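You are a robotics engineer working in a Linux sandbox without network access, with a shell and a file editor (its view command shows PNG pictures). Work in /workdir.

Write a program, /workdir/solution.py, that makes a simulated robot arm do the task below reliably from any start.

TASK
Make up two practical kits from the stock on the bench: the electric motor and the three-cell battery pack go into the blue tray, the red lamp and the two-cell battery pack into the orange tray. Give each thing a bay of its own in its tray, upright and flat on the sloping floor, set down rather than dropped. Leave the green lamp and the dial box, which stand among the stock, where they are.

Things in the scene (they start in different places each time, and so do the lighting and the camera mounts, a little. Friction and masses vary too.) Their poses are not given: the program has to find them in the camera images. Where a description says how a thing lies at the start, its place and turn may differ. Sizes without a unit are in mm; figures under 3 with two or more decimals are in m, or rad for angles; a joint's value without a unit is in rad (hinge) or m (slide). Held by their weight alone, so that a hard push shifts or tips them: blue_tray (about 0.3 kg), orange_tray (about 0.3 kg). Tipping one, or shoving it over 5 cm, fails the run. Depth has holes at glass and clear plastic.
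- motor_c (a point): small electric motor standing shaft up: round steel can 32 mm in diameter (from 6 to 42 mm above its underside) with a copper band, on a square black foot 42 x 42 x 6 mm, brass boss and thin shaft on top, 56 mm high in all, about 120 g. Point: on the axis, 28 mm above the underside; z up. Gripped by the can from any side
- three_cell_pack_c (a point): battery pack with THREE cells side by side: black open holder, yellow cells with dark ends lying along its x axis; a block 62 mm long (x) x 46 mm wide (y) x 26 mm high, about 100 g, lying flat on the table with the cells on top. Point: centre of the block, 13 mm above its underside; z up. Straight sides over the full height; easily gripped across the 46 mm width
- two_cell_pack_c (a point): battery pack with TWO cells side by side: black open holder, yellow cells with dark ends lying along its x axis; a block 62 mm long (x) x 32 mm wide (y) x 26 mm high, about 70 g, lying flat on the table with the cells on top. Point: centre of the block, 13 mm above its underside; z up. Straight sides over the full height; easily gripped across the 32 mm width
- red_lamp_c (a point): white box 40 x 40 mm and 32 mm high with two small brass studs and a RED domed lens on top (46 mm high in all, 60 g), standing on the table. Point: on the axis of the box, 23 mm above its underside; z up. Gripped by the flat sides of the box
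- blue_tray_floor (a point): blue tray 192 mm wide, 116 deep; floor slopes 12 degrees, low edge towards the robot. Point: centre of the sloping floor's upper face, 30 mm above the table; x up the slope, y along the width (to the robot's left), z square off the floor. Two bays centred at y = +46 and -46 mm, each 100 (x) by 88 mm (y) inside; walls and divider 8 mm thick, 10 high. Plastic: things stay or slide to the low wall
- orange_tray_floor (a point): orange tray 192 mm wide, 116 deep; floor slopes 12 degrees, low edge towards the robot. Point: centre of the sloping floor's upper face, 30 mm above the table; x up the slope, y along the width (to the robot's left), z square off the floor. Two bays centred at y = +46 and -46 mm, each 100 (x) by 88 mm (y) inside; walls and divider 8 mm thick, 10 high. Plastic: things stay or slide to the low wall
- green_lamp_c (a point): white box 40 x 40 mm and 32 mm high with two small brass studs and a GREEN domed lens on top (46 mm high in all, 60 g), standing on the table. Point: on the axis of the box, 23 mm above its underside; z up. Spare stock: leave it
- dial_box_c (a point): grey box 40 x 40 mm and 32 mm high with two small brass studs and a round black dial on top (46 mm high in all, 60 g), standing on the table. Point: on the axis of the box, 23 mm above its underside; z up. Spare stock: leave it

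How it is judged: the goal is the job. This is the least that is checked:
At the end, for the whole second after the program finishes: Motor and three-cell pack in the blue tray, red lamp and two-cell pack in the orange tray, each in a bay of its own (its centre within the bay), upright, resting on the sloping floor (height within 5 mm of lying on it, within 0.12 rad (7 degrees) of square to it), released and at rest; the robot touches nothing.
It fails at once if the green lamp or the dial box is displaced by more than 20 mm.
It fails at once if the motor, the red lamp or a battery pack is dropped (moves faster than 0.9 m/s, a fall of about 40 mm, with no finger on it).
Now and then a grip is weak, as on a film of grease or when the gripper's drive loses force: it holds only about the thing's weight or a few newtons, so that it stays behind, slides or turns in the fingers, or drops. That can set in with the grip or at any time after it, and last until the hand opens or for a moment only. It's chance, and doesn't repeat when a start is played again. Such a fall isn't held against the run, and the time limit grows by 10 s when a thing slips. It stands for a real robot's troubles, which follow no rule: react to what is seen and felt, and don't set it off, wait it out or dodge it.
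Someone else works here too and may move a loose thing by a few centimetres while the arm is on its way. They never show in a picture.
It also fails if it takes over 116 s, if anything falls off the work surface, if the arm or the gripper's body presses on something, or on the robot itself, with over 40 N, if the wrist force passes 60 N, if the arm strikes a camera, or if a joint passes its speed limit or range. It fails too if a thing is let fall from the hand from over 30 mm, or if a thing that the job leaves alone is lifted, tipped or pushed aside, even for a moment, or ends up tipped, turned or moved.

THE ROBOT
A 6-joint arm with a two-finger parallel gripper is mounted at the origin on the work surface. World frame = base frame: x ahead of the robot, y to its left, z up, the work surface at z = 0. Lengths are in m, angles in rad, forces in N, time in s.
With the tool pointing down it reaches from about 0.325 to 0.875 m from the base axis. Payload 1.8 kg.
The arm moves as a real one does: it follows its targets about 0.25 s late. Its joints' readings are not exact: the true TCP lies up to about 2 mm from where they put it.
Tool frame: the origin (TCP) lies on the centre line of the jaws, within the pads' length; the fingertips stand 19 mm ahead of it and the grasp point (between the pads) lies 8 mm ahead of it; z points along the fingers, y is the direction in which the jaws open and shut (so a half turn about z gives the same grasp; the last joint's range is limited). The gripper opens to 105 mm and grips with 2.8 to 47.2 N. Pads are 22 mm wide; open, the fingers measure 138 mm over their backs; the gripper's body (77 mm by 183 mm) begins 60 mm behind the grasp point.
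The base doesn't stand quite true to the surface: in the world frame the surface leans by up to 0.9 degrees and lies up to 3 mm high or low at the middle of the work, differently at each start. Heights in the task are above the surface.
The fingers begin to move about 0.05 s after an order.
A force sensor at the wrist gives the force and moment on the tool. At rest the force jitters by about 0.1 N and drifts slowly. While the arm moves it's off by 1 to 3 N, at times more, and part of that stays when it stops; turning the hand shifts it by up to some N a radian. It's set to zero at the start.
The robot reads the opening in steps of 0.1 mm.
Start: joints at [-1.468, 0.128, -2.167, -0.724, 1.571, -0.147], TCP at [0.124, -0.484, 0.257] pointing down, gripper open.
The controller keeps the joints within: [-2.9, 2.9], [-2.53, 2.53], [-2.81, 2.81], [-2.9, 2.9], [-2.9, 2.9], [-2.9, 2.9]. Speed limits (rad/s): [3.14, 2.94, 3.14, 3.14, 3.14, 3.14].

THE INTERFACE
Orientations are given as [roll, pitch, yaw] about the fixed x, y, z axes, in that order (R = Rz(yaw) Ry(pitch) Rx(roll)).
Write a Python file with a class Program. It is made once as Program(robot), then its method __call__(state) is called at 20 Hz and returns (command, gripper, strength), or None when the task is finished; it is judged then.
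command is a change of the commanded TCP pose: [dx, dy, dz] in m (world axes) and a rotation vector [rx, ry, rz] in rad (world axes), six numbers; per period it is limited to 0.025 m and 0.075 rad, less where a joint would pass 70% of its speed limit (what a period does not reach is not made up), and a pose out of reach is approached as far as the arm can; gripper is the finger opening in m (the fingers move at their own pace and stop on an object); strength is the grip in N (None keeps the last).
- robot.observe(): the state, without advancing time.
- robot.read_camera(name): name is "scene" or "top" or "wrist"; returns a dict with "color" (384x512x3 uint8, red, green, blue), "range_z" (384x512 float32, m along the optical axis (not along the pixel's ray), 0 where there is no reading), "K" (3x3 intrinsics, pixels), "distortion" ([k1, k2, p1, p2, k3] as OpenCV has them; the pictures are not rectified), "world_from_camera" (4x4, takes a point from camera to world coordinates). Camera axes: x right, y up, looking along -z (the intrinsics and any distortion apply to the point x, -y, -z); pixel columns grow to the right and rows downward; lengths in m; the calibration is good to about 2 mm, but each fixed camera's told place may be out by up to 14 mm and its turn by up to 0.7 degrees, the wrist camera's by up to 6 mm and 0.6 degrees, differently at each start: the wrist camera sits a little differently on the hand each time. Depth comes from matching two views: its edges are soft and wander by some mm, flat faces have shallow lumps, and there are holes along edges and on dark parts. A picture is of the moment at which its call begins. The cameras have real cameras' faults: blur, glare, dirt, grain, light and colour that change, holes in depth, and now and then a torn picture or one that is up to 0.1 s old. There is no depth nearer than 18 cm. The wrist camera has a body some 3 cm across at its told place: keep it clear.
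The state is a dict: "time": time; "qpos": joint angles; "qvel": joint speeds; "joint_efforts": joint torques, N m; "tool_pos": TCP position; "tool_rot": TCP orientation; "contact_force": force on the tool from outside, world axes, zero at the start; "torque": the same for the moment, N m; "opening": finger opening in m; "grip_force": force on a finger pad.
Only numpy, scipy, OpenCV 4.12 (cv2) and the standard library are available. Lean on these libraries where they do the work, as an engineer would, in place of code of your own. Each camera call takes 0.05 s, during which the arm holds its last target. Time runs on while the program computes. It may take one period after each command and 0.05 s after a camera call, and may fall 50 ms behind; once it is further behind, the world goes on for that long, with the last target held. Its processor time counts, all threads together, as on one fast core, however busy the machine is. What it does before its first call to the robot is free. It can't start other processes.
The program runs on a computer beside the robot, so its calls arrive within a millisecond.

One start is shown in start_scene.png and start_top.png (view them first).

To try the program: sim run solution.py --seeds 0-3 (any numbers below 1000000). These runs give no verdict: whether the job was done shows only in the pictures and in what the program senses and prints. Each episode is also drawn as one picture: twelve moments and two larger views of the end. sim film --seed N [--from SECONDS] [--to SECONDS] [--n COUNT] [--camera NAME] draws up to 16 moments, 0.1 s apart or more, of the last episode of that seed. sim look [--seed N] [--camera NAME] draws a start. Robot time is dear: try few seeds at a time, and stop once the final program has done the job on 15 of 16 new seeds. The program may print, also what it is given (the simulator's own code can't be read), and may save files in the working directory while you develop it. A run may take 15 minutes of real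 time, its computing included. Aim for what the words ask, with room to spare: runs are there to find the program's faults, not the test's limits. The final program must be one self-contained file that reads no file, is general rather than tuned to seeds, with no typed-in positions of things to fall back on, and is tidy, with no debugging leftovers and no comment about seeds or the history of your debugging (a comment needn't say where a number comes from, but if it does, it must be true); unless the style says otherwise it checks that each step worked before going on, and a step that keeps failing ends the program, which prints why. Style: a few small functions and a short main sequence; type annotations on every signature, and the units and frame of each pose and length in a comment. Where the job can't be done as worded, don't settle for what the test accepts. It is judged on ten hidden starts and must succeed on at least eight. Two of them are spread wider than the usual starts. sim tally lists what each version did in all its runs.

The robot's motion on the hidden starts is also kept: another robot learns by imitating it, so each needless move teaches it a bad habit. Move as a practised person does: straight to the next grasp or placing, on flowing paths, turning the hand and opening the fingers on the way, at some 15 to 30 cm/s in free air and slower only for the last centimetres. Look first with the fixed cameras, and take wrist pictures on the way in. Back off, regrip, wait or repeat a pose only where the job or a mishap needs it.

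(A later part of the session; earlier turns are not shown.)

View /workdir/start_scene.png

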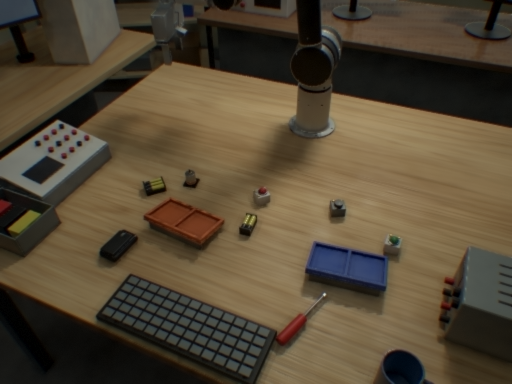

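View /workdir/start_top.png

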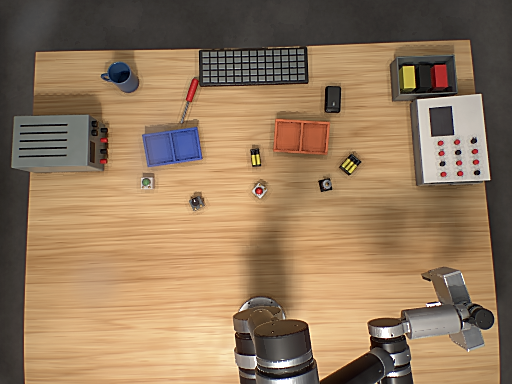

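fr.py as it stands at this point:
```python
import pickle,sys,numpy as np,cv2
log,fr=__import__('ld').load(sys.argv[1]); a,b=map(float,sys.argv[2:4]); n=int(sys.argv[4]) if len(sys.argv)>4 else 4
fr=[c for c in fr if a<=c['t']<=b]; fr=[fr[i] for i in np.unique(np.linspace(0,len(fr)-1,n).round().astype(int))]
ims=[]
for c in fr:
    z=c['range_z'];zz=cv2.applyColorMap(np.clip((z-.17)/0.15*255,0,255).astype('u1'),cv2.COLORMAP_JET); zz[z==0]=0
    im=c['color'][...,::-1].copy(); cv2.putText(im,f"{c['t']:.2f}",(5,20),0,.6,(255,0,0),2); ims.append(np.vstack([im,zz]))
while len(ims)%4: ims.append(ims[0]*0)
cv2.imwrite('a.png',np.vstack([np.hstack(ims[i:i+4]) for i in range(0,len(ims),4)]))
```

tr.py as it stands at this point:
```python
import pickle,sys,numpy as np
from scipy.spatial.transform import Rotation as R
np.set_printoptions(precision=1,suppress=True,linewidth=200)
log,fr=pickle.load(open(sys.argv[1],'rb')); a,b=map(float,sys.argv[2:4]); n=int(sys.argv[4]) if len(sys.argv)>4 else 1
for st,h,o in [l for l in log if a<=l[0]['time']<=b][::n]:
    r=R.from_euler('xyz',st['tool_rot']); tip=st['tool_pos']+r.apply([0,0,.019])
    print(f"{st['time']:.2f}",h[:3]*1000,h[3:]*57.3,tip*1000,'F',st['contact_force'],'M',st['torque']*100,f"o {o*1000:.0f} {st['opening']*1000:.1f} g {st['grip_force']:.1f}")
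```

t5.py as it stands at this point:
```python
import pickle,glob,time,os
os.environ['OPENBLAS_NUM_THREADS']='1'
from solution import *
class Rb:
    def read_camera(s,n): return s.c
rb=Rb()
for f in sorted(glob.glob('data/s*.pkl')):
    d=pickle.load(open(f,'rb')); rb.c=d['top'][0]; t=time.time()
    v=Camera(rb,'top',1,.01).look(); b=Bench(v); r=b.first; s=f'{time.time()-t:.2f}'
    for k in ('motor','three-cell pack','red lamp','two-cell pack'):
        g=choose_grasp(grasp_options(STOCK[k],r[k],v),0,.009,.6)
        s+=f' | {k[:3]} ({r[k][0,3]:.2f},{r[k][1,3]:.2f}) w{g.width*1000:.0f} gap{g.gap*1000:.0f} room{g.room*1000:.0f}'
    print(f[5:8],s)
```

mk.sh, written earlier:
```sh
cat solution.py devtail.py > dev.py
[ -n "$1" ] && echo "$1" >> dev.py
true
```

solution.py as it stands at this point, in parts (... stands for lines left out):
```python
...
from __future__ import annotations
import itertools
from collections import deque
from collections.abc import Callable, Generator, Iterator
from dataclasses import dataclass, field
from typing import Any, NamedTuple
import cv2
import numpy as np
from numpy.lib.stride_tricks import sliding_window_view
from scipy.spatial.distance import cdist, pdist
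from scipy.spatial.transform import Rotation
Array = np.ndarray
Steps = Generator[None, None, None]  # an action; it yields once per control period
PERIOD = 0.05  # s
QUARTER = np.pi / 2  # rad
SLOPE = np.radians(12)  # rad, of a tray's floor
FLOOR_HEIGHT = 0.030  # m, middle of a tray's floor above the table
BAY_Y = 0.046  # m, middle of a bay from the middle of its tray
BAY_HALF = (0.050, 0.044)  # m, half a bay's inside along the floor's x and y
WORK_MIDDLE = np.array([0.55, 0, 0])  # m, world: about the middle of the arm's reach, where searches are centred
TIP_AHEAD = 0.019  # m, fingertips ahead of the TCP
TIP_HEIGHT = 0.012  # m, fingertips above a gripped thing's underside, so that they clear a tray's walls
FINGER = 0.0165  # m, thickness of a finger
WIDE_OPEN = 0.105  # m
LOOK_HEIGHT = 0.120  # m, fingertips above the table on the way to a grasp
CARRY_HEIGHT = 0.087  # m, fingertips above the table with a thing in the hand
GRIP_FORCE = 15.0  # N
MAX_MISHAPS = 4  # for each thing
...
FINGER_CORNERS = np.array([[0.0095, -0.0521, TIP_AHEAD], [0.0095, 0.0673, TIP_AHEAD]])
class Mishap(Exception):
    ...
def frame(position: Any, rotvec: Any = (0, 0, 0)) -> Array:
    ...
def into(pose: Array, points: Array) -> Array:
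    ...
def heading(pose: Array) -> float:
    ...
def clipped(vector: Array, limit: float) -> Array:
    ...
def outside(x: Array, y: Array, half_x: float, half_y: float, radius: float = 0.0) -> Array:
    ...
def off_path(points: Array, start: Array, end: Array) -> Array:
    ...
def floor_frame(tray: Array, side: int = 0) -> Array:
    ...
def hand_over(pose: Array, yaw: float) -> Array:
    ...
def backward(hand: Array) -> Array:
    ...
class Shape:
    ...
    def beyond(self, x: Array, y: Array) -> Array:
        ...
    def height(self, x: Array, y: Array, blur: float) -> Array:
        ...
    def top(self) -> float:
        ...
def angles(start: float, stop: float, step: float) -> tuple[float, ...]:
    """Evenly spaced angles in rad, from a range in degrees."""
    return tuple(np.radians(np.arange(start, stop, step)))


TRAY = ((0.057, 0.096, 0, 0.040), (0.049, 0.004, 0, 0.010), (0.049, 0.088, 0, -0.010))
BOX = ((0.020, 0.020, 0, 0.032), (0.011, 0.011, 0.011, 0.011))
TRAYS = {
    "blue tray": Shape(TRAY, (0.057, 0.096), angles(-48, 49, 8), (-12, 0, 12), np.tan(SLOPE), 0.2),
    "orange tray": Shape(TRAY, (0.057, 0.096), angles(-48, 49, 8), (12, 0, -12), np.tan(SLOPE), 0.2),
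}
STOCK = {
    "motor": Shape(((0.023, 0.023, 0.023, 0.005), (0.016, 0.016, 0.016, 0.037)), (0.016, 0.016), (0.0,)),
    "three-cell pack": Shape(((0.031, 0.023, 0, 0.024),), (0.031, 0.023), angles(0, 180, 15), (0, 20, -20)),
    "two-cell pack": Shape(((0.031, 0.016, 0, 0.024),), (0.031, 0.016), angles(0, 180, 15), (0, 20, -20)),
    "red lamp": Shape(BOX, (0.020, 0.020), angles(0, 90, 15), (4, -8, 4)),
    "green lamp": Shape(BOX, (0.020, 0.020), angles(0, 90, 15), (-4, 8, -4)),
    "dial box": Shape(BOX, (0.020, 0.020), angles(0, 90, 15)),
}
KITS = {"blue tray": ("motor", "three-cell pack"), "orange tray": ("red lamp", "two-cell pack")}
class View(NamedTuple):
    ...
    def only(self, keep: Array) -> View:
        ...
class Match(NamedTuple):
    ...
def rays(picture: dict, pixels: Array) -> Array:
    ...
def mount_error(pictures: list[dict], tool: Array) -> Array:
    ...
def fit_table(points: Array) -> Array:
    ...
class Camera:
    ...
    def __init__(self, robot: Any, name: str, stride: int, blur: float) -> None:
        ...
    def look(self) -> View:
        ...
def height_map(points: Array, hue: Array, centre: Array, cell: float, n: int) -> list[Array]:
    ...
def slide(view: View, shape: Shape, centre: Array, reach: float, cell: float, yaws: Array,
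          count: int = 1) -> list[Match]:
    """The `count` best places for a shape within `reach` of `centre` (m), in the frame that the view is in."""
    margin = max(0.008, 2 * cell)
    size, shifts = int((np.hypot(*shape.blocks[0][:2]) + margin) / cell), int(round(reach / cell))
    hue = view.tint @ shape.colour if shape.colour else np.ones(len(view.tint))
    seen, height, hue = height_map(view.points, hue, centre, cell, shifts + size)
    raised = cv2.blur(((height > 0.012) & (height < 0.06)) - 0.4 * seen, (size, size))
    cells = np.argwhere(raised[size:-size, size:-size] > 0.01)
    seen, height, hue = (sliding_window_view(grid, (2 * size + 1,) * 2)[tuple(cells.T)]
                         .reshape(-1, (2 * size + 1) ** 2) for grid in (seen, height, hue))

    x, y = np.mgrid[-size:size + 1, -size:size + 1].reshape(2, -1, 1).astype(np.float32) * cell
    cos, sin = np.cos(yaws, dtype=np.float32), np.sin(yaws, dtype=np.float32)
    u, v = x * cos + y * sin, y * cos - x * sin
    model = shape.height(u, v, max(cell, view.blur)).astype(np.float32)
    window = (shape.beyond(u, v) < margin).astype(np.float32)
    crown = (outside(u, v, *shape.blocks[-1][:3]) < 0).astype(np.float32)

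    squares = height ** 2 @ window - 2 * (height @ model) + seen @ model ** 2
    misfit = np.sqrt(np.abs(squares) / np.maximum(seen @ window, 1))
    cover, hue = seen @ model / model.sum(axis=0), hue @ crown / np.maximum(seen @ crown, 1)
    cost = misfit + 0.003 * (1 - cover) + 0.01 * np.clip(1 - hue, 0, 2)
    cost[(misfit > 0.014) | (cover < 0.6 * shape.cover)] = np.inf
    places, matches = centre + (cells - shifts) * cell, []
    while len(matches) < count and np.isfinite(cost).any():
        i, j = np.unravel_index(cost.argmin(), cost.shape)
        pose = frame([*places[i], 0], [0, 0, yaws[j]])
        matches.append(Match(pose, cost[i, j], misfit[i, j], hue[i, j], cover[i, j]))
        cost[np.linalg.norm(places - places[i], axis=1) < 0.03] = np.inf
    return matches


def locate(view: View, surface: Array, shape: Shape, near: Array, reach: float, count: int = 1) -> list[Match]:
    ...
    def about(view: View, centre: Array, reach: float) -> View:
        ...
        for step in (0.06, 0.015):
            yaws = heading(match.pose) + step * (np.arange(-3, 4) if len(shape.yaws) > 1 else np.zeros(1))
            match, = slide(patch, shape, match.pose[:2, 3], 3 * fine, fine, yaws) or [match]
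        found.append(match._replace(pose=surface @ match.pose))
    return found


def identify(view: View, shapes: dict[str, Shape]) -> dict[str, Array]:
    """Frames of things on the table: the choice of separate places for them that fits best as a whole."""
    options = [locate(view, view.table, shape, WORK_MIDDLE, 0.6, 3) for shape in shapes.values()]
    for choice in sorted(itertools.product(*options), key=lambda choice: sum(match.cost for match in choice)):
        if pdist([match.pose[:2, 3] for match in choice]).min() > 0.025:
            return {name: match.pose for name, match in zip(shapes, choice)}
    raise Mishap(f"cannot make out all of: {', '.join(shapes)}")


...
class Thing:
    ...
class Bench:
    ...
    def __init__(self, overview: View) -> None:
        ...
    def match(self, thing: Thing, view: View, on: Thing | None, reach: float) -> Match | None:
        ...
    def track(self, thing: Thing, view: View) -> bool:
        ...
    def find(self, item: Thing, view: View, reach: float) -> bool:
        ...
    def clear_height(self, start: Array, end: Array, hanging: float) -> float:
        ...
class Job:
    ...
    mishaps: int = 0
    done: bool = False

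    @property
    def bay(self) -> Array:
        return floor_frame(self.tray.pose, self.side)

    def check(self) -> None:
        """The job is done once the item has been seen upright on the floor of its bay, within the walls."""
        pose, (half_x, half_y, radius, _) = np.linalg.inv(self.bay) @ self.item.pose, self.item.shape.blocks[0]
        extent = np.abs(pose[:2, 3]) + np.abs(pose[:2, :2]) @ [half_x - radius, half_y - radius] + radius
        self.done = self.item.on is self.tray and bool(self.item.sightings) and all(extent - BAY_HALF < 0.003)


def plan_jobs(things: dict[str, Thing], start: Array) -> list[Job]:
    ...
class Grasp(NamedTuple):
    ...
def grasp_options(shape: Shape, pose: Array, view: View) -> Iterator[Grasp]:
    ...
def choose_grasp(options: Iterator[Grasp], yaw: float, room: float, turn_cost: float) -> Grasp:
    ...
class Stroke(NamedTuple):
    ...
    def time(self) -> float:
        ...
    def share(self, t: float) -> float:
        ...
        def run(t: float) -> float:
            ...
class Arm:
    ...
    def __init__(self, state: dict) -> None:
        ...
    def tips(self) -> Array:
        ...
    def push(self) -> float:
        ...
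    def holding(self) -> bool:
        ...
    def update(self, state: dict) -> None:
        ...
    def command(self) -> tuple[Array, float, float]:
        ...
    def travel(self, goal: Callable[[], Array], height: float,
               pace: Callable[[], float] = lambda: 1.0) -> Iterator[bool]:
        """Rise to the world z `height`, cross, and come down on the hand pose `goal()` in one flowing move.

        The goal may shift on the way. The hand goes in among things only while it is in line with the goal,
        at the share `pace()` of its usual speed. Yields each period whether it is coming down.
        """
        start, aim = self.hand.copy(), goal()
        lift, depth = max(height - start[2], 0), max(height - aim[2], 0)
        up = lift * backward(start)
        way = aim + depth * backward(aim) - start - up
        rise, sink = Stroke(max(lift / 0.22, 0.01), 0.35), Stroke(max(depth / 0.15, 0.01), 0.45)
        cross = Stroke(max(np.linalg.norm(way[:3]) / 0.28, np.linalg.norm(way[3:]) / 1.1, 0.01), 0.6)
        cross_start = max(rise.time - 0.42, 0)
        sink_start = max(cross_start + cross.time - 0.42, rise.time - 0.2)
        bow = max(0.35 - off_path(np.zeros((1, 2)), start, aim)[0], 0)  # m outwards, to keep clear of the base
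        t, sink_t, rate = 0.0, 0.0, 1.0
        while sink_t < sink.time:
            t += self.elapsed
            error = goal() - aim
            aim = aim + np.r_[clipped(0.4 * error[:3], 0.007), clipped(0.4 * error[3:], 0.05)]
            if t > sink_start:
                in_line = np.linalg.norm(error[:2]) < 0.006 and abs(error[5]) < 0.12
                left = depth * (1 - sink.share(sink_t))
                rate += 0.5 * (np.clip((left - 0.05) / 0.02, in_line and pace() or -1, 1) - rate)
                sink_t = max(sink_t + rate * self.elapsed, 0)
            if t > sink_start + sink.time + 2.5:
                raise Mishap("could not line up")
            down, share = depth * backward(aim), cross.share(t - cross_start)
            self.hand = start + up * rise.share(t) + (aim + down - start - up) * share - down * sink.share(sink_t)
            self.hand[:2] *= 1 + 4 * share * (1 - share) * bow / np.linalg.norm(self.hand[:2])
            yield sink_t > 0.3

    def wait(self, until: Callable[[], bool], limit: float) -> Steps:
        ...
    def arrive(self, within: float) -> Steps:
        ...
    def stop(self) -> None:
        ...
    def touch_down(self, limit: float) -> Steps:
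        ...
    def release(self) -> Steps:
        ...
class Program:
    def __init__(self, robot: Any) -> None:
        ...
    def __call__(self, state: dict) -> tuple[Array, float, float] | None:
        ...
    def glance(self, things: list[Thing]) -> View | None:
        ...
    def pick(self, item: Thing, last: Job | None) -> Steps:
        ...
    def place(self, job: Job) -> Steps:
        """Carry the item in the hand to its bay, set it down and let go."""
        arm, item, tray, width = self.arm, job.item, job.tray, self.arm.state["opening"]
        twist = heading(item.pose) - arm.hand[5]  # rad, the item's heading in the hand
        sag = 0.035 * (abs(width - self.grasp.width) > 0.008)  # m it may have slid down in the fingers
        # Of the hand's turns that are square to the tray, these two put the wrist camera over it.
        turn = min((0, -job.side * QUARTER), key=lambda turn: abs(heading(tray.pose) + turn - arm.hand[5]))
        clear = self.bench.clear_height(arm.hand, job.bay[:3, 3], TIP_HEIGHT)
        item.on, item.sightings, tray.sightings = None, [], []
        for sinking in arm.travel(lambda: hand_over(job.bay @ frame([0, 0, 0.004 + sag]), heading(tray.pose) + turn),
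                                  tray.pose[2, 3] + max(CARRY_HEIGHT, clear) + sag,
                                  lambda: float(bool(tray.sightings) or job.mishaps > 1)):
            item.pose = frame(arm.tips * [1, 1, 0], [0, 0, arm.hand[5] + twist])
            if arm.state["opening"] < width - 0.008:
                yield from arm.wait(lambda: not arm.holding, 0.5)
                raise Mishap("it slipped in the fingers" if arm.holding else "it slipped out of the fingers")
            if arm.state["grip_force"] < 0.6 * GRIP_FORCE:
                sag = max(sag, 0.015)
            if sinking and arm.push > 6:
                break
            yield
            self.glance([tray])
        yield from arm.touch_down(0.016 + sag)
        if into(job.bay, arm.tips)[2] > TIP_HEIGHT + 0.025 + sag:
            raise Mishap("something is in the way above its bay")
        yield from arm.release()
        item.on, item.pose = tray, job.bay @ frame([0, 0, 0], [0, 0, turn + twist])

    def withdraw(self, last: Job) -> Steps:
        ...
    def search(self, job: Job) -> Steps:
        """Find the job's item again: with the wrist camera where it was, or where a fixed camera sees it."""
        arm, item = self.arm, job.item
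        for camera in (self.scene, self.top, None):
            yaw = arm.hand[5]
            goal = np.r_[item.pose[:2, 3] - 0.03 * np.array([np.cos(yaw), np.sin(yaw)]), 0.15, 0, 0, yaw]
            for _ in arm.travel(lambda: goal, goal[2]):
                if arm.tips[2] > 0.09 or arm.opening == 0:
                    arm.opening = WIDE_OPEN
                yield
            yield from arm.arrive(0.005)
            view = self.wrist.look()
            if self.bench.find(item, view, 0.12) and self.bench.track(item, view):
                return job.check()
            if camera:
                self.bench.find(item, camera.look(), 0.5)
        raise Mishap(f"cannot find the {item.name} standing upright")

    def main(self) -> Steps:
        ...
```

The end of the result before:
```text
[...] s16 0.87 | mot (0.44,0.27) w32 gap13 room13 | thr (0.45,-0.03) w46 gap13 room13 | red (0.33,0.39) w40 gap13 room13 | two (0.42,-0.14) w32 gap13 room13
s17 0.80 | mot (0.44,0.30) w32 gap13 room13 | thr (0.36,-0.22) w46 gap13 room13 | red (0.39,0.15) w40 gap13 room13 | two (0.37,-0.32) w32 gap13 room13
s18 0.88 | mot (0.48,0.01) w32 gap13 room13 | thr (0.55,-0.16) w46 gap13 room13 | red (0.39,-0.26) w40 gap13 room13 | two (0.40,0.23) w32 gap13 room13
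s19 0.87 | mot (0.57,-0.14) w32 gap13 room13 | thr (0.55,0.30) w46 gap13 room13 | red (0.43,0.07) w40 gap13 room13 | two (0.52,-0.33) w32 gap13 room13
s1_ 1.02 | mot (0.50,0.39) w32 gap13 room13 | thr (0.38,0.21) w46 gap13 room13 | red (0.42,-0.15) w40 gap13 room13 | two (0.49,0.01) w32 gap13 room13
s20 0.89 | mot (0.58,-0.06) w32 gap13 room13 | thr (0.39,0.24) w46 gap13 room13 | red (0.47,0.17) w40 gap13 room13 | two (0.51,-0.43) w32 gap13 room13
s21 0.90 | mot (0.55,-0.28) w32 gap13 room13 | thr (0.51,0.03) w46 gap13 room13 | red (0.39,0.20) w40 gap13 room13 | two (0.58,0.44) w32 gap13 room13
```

```bash
cd /workdir; rm data/r_*; sh mk.sh "inject({1:(0.2,0.35),2:(1.0,0.25),4:(1.2,0.25),6:(0.8,0.25),8:(1.5,.25)})"; sim run dev.py --seeds 9-12
```

```text
seed 9: ran (38.23 s, 0.73 s of it while the program computed)
  peaks (forces smoothed over 0.04 s; joint_speed as a share of its limit): {'wrist_N': 15.35, 'joint_speed': 0.38}; upsets: ['motor was moved 22 mm at 2.2 s']
  printed:
    3.4-4.3 place two-cell pack MISHAP it slipped out of the fingers
    two-cell pack: it slipped out of the fingers
    4.3-5.4 search two-cell pack 
    7.3-8.8 place two-cell pack MISHAP it slipped out of the fingers
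    two-cell pack: it slipped out of the fingers
    8.8-10.1 search two-cell pack 
    18.5-20.7 place red lamp MISHAP it slipped in the fingers
    red lamp: it slipped in the fingers
    32.5-33.9 place motor MISHAP it slipped out of the fingers
    motor: it slipped out of the fingers
    33.9-36.6 search motor MISHAP cannot find the motor standing upright
    Stopped: cannot find the motor standing upright
    end 36.6 [('three', 'b', 1, [2, 48]), ('two-c', 'o', 1, [-2, -45]), ('red l', 'o', 1, [0, 44])] weak [3.73, 8.38, 19.93, 33.42]
    data/r_18618_20864.pkl
seed 10: ran (49.78 s, 0.68 s of it while the program computed)
  peaks (forces smoothed over 0.04 s; joint_speed as a share of its limit): {'wrist_N': 9.22, 'joint_speed': 0.4}
  printed:
    3.7-4.6 place motor MISHAP it slipped out of the fingers
    motor: it slipped out of the fingers
    4.6-5.6 search motor 
    7.5-9.1 place motor MISHAP it slipped out of the fingers
    motor: it slipped out of the fingers
    9.1-10.3 search motor 
    17.9-18.5 place red lamp MISHAP it slipped out of the fingers
    red lamp: it slipped out of the fingers
    18.5-19.6 search red lamp 
    27.5-28.9 place two-cell pack MISHAP it slipped out of the fingers
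    two-cell pack: it slipped out of the fingers
    28.9-30.1 search two-cell pack 
    39.0-41.1 place three-cell pack MISHAP it slipped out of the fingers
    three-cell pack: it slipped out of the fingers
    41.1-42.5 search three-cell pack 
    end 48.1 [('motor', 'b', 1, [4, -51]), ('three', 'b', 3, [1, 46]), ('two-c', 'o', 1, [2, 46]), ('red l', 'o', 1, [2, -47])] weak [4.05, 8.6, 18.05, 28.4, 40.55]
    data/r_18654_20869.pkl
seed 11: ran (25.71 s, 0.56 s of it while the program computed)
  peaks (forces smoothed over 0.04 s; joint_speed as a share of its limit): {'wrist_N': 7.27, 'joint_speed': 0.31}
  printed:
    3.9-4.8 place motor MISHAP it slipped out of the fingers
    motor: it slipped out of the fingers
    4.8-6.0 search motor 
    8.0-9.5 place motor MISHAP it slipped out of the fingers
    motor: it slipped out of the fingers
    9.5-10.6 search motor 
    16.0-21.5 pick red lamp MISHAP could not line up
    red lamp: could not line up
    21.5-24.2 search red lamp MISHAP cannot find the red lamp standing upright
    Stopped: cannot find the red lamp standing upright
    end 24.2 [('motor', 'b', 1, [2, 44])] weak [4.22, 9.12]
    data/r_18583_20868.pkl
seed 12: ran (42.86 s, 0.56 s of it while the program computed)
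  peaks (forces smoothed over 0.04 s; joint_speed as a share of its limit): {'wrist_N': 10.86, 'joint_speed': 0.37}
  printed:
    3.6-4.6 place red lamp MISHAP it slipped out of the fingers
    red lamp: it slipped out of the fingers
    4.6-5.5 search red lamp 
    7.5-9.2 place red lamp MISHAP it slipped out of the fingers
    red lamp: it slipped out of the fingers
    9.2-10.3 search red lamp 
    20.3-22.1 place motor MISHAP it slipped out of the fingers
    motor: it slipped out of the fingers
    22.1-23.4 search motor 
    31.6-32.9 place two-cell pack MISHAP it slipped out of the fingers
    two-cell pack: it slipped out of the fingers
    32.9-34.0 search two-cell pack 
    end 41.2 [('motor', 'b', 1, [-28, -42]), ('three', 'b', 1, [0, 46]), ('two-c', 'o', 3, [2, 46]), ('red l', 'o', 1, [0, -49])] weak [3.91, 8.61, 21.71, 32.46]
    data/r_18638_20865.pkl
seed 9 drawn, picture: /workdir/pics/film_39_9.png
seed 10 drawn, picture: /workdir/pics/film_39_10.png
seed 11 drawn, picture: /workdir/pics/film_39_11.png
seed 12 drawn, picture: /workdir/pics/film_39_12.png
4 run
```

View /workdir/pics/film_39_9.png

```bash
cd /workdir; python3 fr.py data/r_18583_20868.pkl 17.5 24.3 8; python3 tr.py data/r_18618_20864.pkl 19.8 21.3 2
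```

View /workdir/a.png

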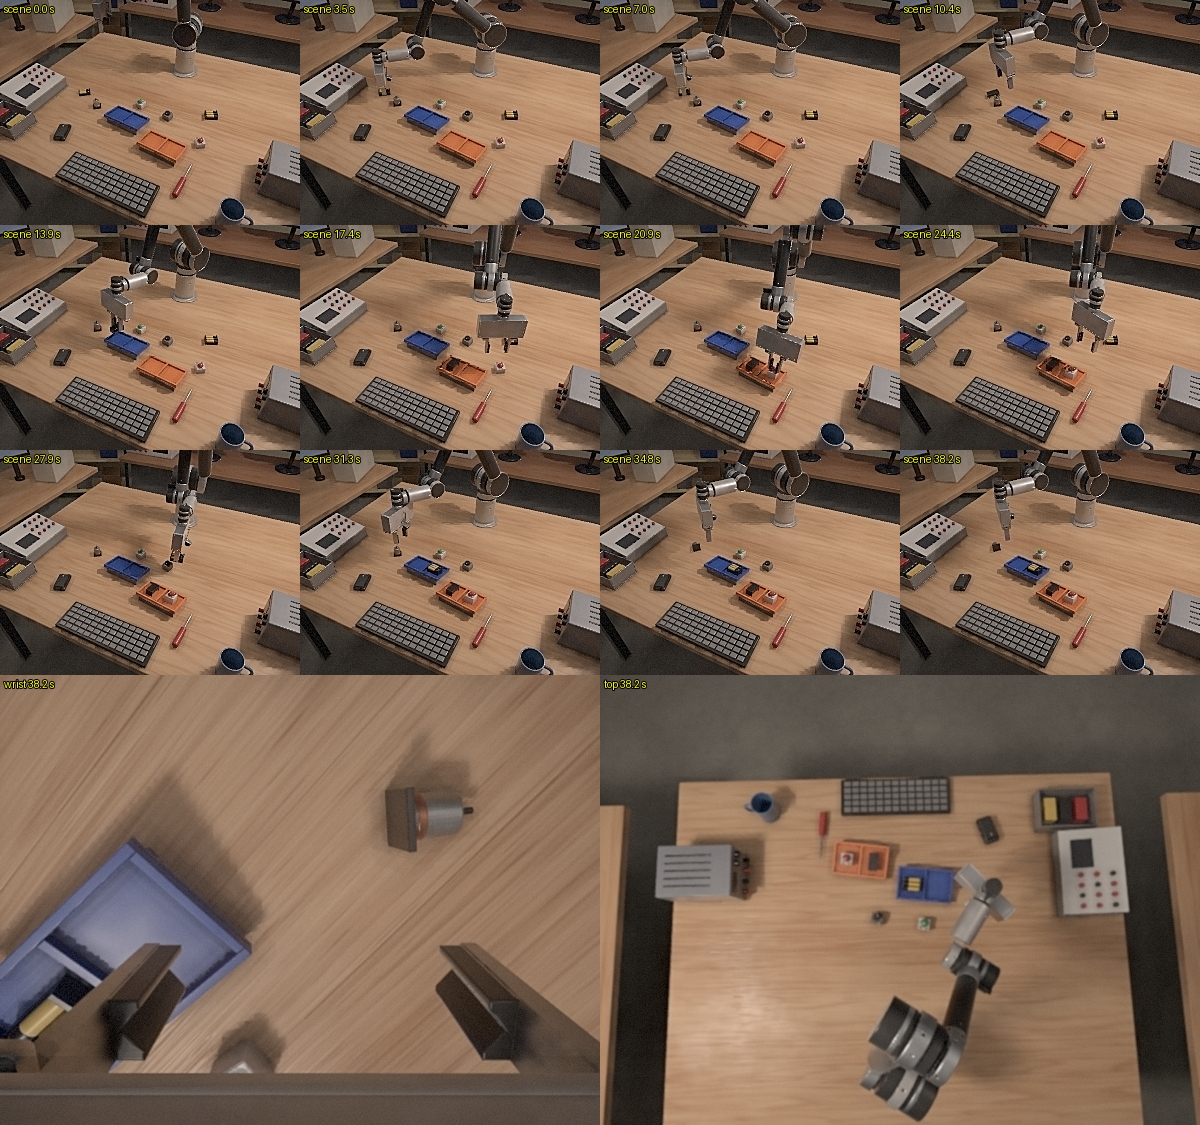

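```text
19.82 [659.5 181.2  63.8] [ -1.7 -11.5  -7.2] [627.9 210.5  84.8] F [-0.4  2.6  0.1] M [-0.4  7.4 -1.9] o 0 40.0 g 15.0
19.98 [662.4 180.6  54. ] [ -1.7 -11.6  -7.3] [643.7 196.8  80.7] F [-1.6  1.9  1.3] M [-0.6  8.1 -2. ] o 0 42.8 g 0.0
20.12 [662.7 180.6  53.6] [ -1.7 -11.6  -7.2] [653.6 189.6  68.3] F [-0.4  2.8 -0.4] M [ 2.9 10.5 -1. ] o 0 38.8 g 0.0
20.27 [662.5 180.6  54.5] [ -1.7 -11.6  -7.2] [660.4 185.5  59.4] F [-4.8  3.4 14.4] M [26.  28.5 -2.6] o 0 23.0 g 15.0
20.38 [662.5 180.6  54.5] [ -1.7 -11.6  -7.2] [662.8 184.9  59.4] F [-4.8  4.1 13.7] M [37.2 24.7  1.2] o 0 23.0 g 15.0
20.48 [662.5 180.6  54.5] [ -1.7 -11.6  -7.2] [662.9 184.7  59.4] F [-4.1  4.2 11.9] M [44.2 21.1  3.9] o 0 22.9 g 15.0
20.57 [662.5 180.6  54.5] [ -1.7 -11.6  -7.2] [663.  184.7  59.4] F [-4.2  4.2 11.6] M [43.7 21.2  4.3] o 0 22.9 g 15.0
20.68 [662.5 180.6  54.5] [ -1.7 -11.6  -7.2] [663.  184.7  59.4] F [-3.9  4.3 11.4] M [45.1 19.8  4.4] o 0 22.9 g 15.0
20.77 [662.2 180.7  56. ] [ -1.7 -11.6  -7.2] [663.  184.7  59.4] F [-3.9  4.3 11.2] M [46.1 19.6  4.3] o 0 22.9 g 15.0
20.88 [660.4 180.9  64.6] [ -1.7 -11.6  -7.2] [663.  184.7  59.4] F [-4.   4.4 11.2] M [45.6 19.9  5. ] o 0 22.9 g 15.0
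20.98 [656.9 181.5  81.7] [ -1.7 -11.6  -7.2] [663.  184.7  59.4] F [-3.8  4.2 11.3] M [46.1 20.   5.5] o 0 22.9 g 15.0
21.07 [652.9 182.  101.1] [ -1.7 -11.6  -7.2] [662.8 184.4  60.3] F [-0.2  1.9 -0.5] M [ 4.6 11.3 -0.7] o 0 22.8 g 15.0
21.18 [651.3 182.  113.2] [ -1.7 -11.6  -7.3] [659.7 183.6  67.4] F [-1.2  1.9 -2.6] M [ 2.5 19.3 -1.6] o 0 22.8 g 15.0
```

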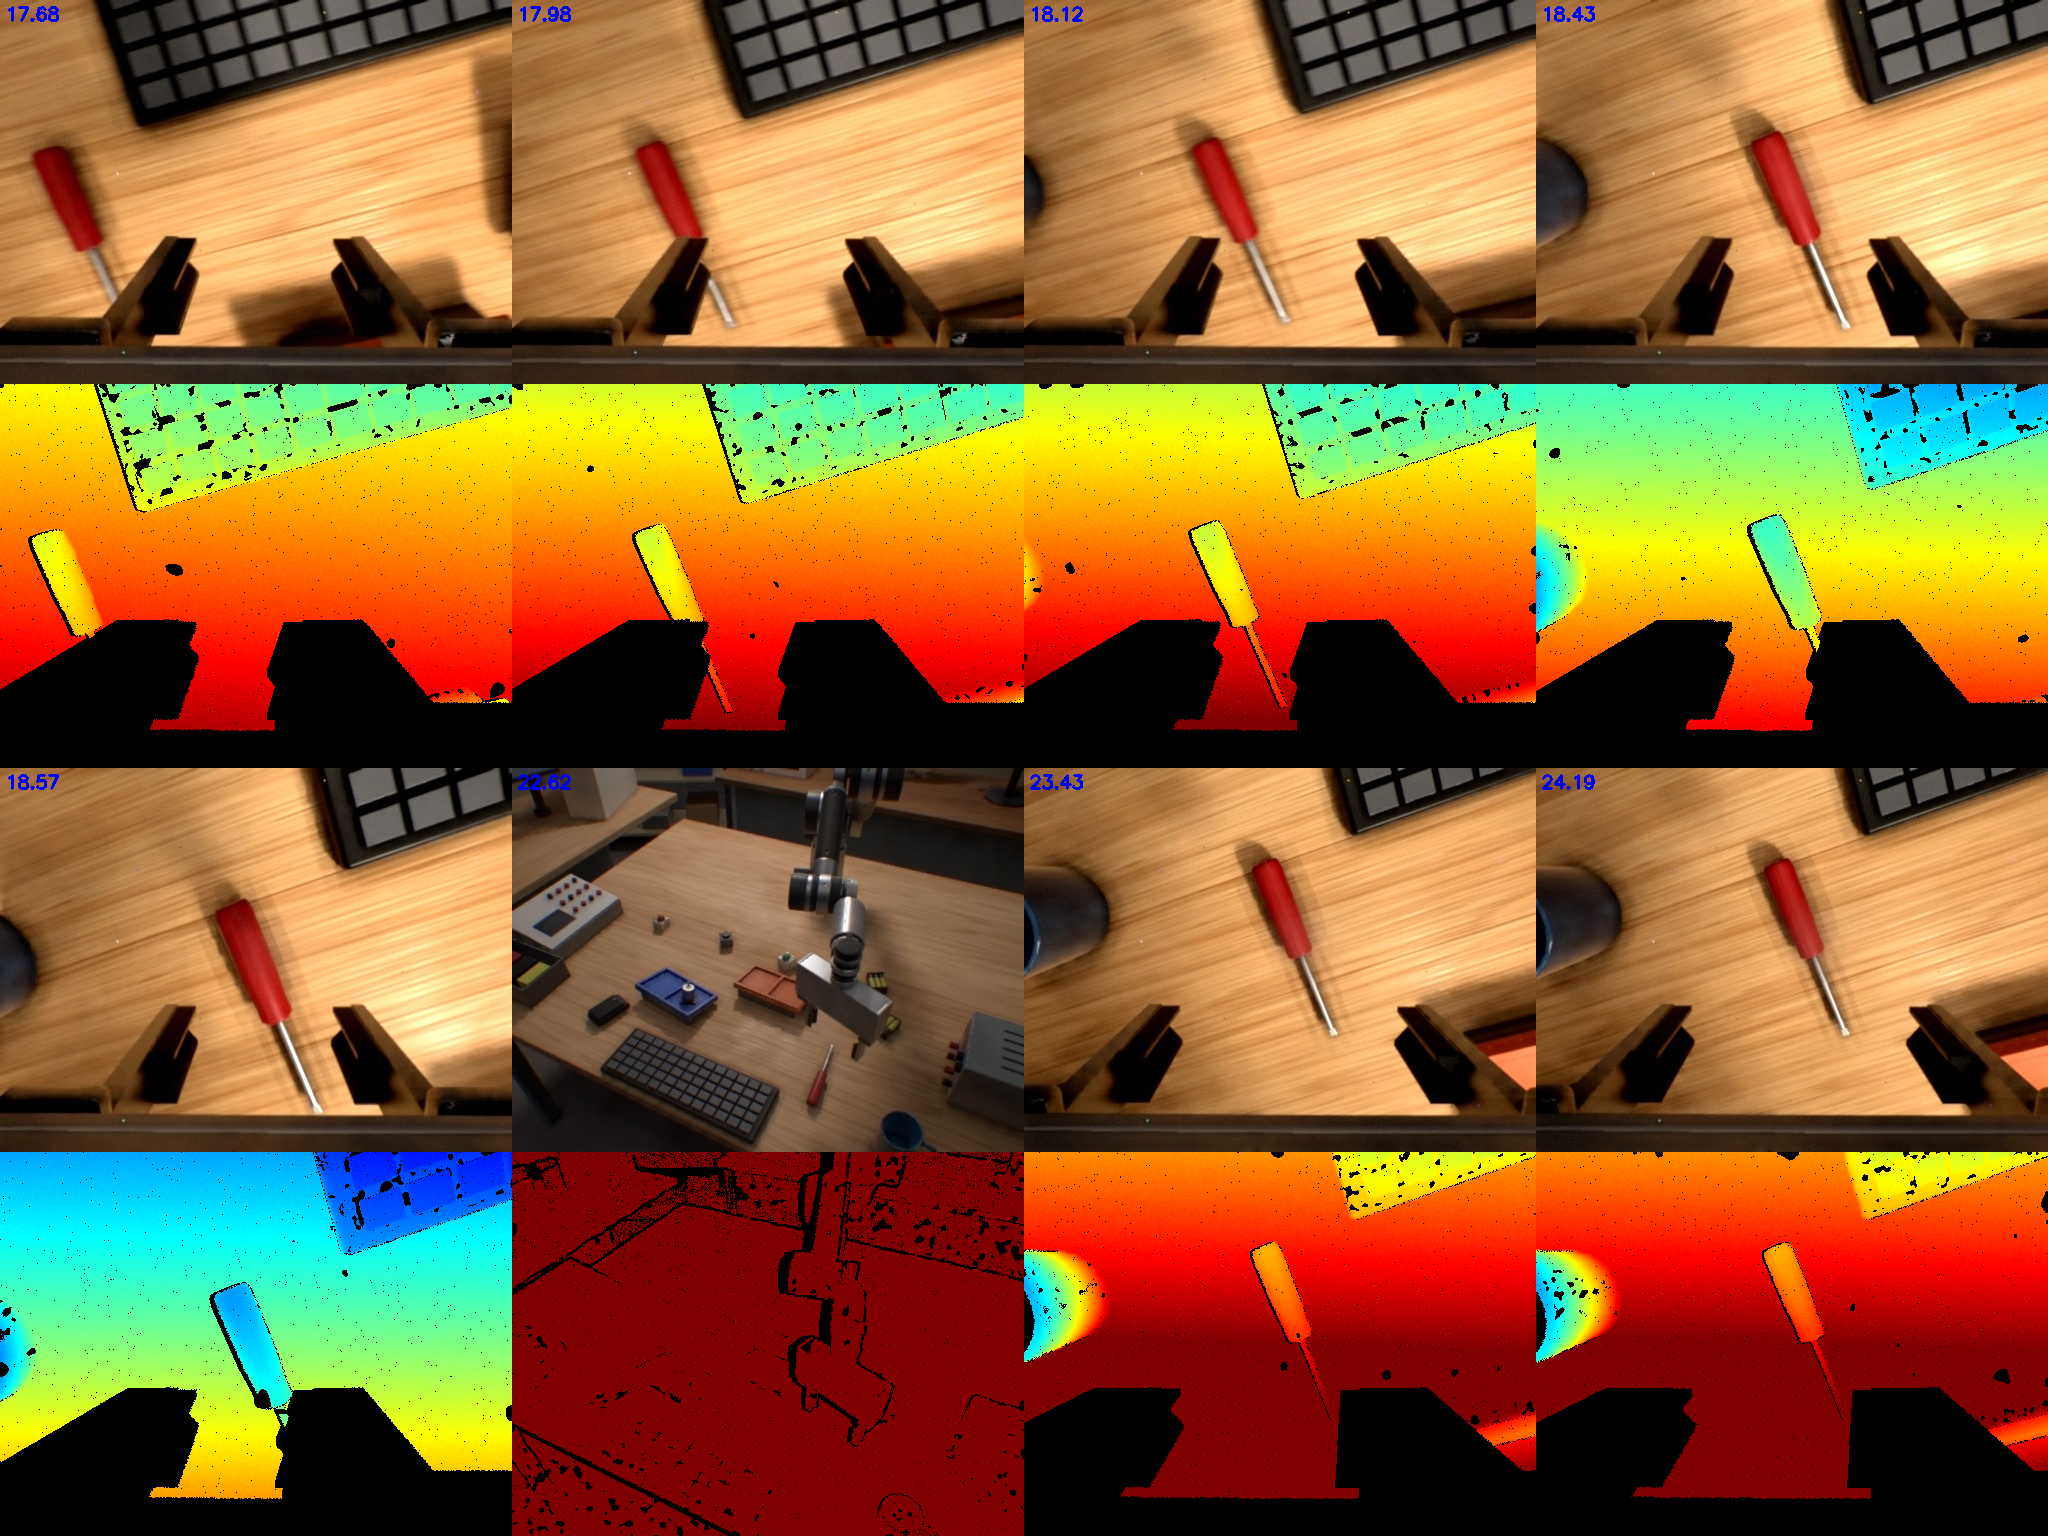

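```bash
cd /workdir; python3 - <<'E'
s=open('solution.py').read()
s=s.replace("(0, 20, -20)","(-8, 16, -8)")
s=s.replace("+ 0.01 * np.clip(1 - hue, 0, 2)","+ 0.003 * np.clip(1 - hue, 0, 2)")
s=s.replace("WORK_MIDDLE, 0.6, 3)","WORK_MIDDLE, 0.6, count)").replace("shapes: dict[str, Shape]) -> dict[str, Array]:","shapes: dict[str, Shape]) -> dict[str, Array]:")
s=s.replace('''    options = [locate(view, view.table, shape, WORK_MIDDLE, 0.6, count) for shape in shapes.values()]
''','''    kinds = [shape.blocks for shape in shapes.values()]
    options = [locate(view, view.table, shape, WORK_MIDDLE, 0.6, kinds.count(shape.blocks) + 1)
               for shape in shapes.values()]
''')
s=s.replace("(left - 0.05) / 0.02","(left - 0.064) / 0.02")
s=s.replace("self.bench.find(item, camera.look(), 0.5)","self.bench.find(item, camera.look(), 1.0)")
s=s.replace('''    def check(self) -> None:
        """The job is done once the item has been seen upright on the floor of its bay, within the walls."""''','''    def check(self, margin: float = -0.003) -> None:
        """The job is done once the item has been seen upright on its bay's floor, `margin` (m) inside the walls."""''').replace("all(extent - BAY_HALF < 0.003)","all(extent + margin < BAY_HALF)")
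s=s.replace("                return job.check()\n","                job.check(0.007)  # nearer to a wall, a fallen item may be leaning on it\n                return\n")
s=s.replace('''            if arm.state["opening"] < width - 0.008:
''','''            if arm.state["opening"] < width - 0.008:
                if sinking:
                    arm.stop()
''')
open('solution.py','w').write(s)
E
python3 t5.py > new.txt; cut -c1-150 new.txt; cat > t6.py <<'E'
import glob,ld,pickle
from solution import *
np.set_printoptions(precision=2,suppress=True,linewidth=200)
class Rb:
    def read_camera(s,n): return s.c
rb=Rb()
for f in sorted(glob.glob('data/r_*')):
    log,fr=ld.load(f); rb.c=[c for c in fr if c['name']=='top'][0]
    b=Bench(Camera(rb,'top',1,.01).look()); print(f,{k[:3]:p[:2,3] for k,p in b.first.items()})
    W=Camera(rb,'wrist',2,.004)
    for k in ('two-cell pack','three-cell pack','red lamp'):
        o=[]
        for c in fr[3:]:
            if c['name']!='wrist': continue
            rb.c=c; tip=c['st']['tool_pos']
            if np.linalg.norm(tip[:2]-b.first[k][:2,3])>.15: continue
            v=W.look(); m=locate(v,v.table,STOCK[k],b.first[k][:3,3],.12 if 'two' in k else .05)
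            if m and m[0].misfit<.006 and m[0].cover>.45: o.append(f"{c['t']:.0f}:{m[0].hue:.1f}")
        print('  ',k,' '.join(o))
E
python3 t6.py
```

```text
s02 1.15 | mot (0.49,-0.17) w32 gap13 room13 | thr (0.49,-0.49) w46 gap13 room13 | red (0.52,-0.04) w40 gap13 room13 | two (0.53,0.13) w32 gap13 room1
s03 1.12 | mot (0.39,-0.22) w32 gap13 room13 | thr (0.58,-0.01) w46 gap13 room13 | red (0.55,-0.36) w40 gap13 room13 | two (0.41,-0.08) w32 gap13 room
s04 0.96 | mot (0.50,0.30) w32 gap13 room13 | thr (0.48,-0.02) w46 gap13 room13 | red (0.40,0.35) w40 gap13 room13 | two (0.51,0.15) w32 gap13 room13
s05 0.97 | mot (0.58,0.10) w32 gap13 room13 | thr (0.47,-0.18) w46 gap13 room13 | red (0.44,-0.41) w40 gap13 room13 | two (0.41,-0.33) w32 gap13 room1
s06 0.92 | mot (0.49,-0.42) w32 gap13 room13 | thr (0.44,0.23) w46 gap13 room13 | red (0.52,-0.17) w40 gap10 room9 | two (0.51,0.06) w32 gap13 room13
s07 0.95 | mot (0.44,0.18) w32 gap13 room13 | thr (0.50,-0.39) w46 gap13 room13 | red (0.55,-0.21) w40 gap13 room13 | two (0.42,0.32) w32 gap13 room13
s08 0.76 | mot (0.55,-0.30) w32 gap13 room13 | thr (0.37,0.27) w46 gap13 room13 | red (0.58,0.28) w40 gap13 room13 | two (0.49,-0.42) w32 gap13 room13
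s09 0.80 | mot (0.37,-0.23) w32 gap13 room13 | thr (0.49,-0.07) w46 gap13 room13 | red (0.36,0.31) w40 gap10 room10 | two (0.43,0.05) w32 gap13 room13
s0_ 0.88 | mot (0.46,-0.25) w32 gap13 room13 | thr (0.42,0.39) w46 gap13 room13 | red (0.61,-0.28) w40 gap13 room13 | two (0.50,0.18) w32 gap13 room13
s10 0.89 | mot (0.53,-0.43) w32 gap13 room13 | thr (0.51,0.17) w46 gap13 room13 | red (0.43,-0.01) w40 gap13 room13 | two (0.38,0.27) w32 gap13 room13
s11 0.85 | mot (0.48,-0.12) w32 gap13 room13 | thr (0.40,0.30) w46 gap13 room13 | red (0.44,-0.40) w40 gap13 room13 | two (0.54,0.37) w32 gap13 room13
s12 0.85 | mot (0.50,-0.04) w32 gap13 room13 | thr (0.42,0.19) w46 gap13 room13 | red (0.49,-0.32) w40 gap13 room13 | two (0.36,0.36) w32 gap13 room13
s13 1.01 | mot (0.37,-0.33) w32 gap13 room13 | thr (0.38,0.33) w46 gap13 room13 | red (0.55,0.07) w40 gap13 room13 | two (0.52,0.48) w62 gap13 room13
s14 0.96 | mot (0.36,0.24) w32 gap13 room13 | thr (0.53,0.39) w46 gap13 room13 | red (0.49,-0.17) w40 gap10 room10 | two (0.43,0.05) w32 gap13 room13
s15 0.93 | mot (0.48,0.05) w32 gap13 room13 | thr (0.53,-0.29) w46 gap13 room13 | red (0.38,0.23) w40 gap13 room13 | two (0.42,0.36) w32 gap13 room13
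s16 0.97 | mot (0.44,0.27) w32 gap13 room13 | thr (0.45,-0.03) w46 gap13 room13 | red (0.33,0.39) w40 gap13 room13 | two (0.42,-0.14) w32 gap13 room13
s17 0.96 | mot (0.44,0.30) w32 gap13 room13 | thr (0.36,-0.22) w46 gap13 room13 | red (0.39,0.15) w40 gap13 room13 | two (0.37,-0.32) w32 gap13 room13
s18 0.93 | mot (0.48,0.01) w32 gap13 room13 | thr (0.55,-0.16) w46 gap13 room13 | red (0.39,-0.26) w40 gap13 room13 | two (0.40,0.23) w32 gap13 room13
s19 0.99 | mot (0.57,-0.14) w32 gap13 room13 | thr (0.55,0.30) w46 gap13 room13 | red (0.43,0.07) w40 gap13 room13 | two (0.52,-0.33) w32 gap13 room13
s1_ 0.95 | mot (0.50,0.39) w32 gap13 room13 | thr (0.38,0.21) w46 gap13 room13 | red (0.42,-0.15) w40 gap13 room13 | two (0.49,0.01) w32 gap13 room13
s20 0.90 | mot (0.58,-0.06) w32 gap13 room13 | thr (0.39,0.24) w46 gap13 room13 | red (0.47,0.17) w40 gap13 room13 | two (0.51,-0.43) w32 gap13 room13
s21 0.90 | mot (0.55,-0.28) w32 gap13 room13 | thr (0.51,0.03) w46 gap13 room13 | red (0.39,0.20) w40 gap13 room13 | two (0.58,0.44) w32 gap13 room13
data/r_18583_20868.pkl {'blu': array([ 0.69, -0.17]), 'ora': array([0.56, 0.06]), 'mot': array([ 0.48, -0.12]), 'thr': array([0.4, 0.3]), 'two': array([0.54, 0.37]), 'red': array([ 0.44, -0.4 ]), 'gre': array([0.43, 0.04]), 'dia': array([ 0.42, -0.17])}
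   two-cell pack 
   three-cell pack 
   red lamp 
data/r_18618_20864.pkl {'blu': array([ 0.59, -0.09]), 'ora': array([0.68, 0.14]), 'mot': array([ 0.55, -0.3 ]), 'thr': array([0.37, 0.27]), 'two': array([ 0.48, -0.42]), 'red': array([0.58, 0.28]), 'gre': array([ 0.45, -0.08]), 'dia': array([0.47, 0.08])}
   two-cell pack 2:0.2 2:0.2 2:0.1 2:0.3 2:0.2 3:0.2 3:0.2 5:0.3 5:0.3 6:0.3 6:0.2 6:0.2 6:0.3 6:0.3 6:0.3 6:0.3 7:0.2 11:-0.2 11:-0.2 11:-0.2 11:-0.2 11:-0.2 12:-0.2
   three-cell pack 25:0.3 25:0.3 25:0.2 26:0.2
   red lamp 17:0.7 17:1.5 17:1.6 17:1.8 18:1.8 18:2.1
data/r_18638_20865.pkl {'blu': array([0.55, 0.19]), 'ora': array([ 0.64, -0.21]), 'mot': array([ 0.49, -0.04]), 'thr': array([0.42, 0.19]), 'two': array([0.36, 0.36]), 'red': array([ 0.49, -0.31]), 'gre': array([0.45, 0.03]), 'dia': array([ 0.43, -0.18])}
   two-cell pack 30:1.5 30:1.4 30:1.3 30:1.0 30:1.0 30:1.0 30:1.0 31:1.0 31:1.0 34:1.0 34:0.9 34:1.0 34:0.9 34:0.9 35:1.1 35:1.2 35:1.0 35:1.0 35:1.0 35:0.9
   three-cell pack 23:1.0 23:1.0 24:1.0 24:1.0 24:1.0 24:0.9 24:1.0 24:1.0 25:1.0 25:1.1 25:0.9 25:1.0
   red lamp 2:2.5 2:2.6 3:2.8 3:2.8 5:2.6 5:2.6 6:2.4 6:2.5 6:2.6 6:2.6 6:2.5 6:2.7 7:2.5 7:2.6
data/r_18654_20869.pkl {'blu': array([ 0.68, -0.21]), 'ora': array([0.67, 0.25]), 'mot': array([ 0.53, -0.43]), 'thr': array([0.51, 0.17]), 'two': array([0.38, 0.27]), 'red': array([ 0.43, -0.01]), 'gre': array([ 0.49, -0.23]), 'dia': array([ 0.51, -0.08])}
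   two-cell pack 26:1.5 26:1.3 27:1.3 27:1.2 30:1.0 30:1.1 30:1.1 30:1.1 31:1.1 31:1.1 31:1.1 31:1.2 31:1.2 31:1.2 32:1.1 32:1.1 32:1.2 32:1.1
   three-cell pack 26:1.2 26:1.2 26:1.3 26:1.4 30:1.8 30:1.8 30:1.8 30:1.8 31:1.8 31:1.7 31:1.7 31:1.8 31:1.6 34:1.4 34:1.3 34:1.1 37:1.1 37:1.2 37:1.3 37:1.2 37:1.1 37:1.0 38:1.1 38:1.0 38:1.0 38:1.1 38:1.1
   red lamp 16:1.7 17:1.8 17:1.9 17:2.0 17:1.9 20:2.1 20:2.3 20:2.4 20:2.2 20:2.3 20:2.3 20:2.3 20:1.9 21:2.2
```

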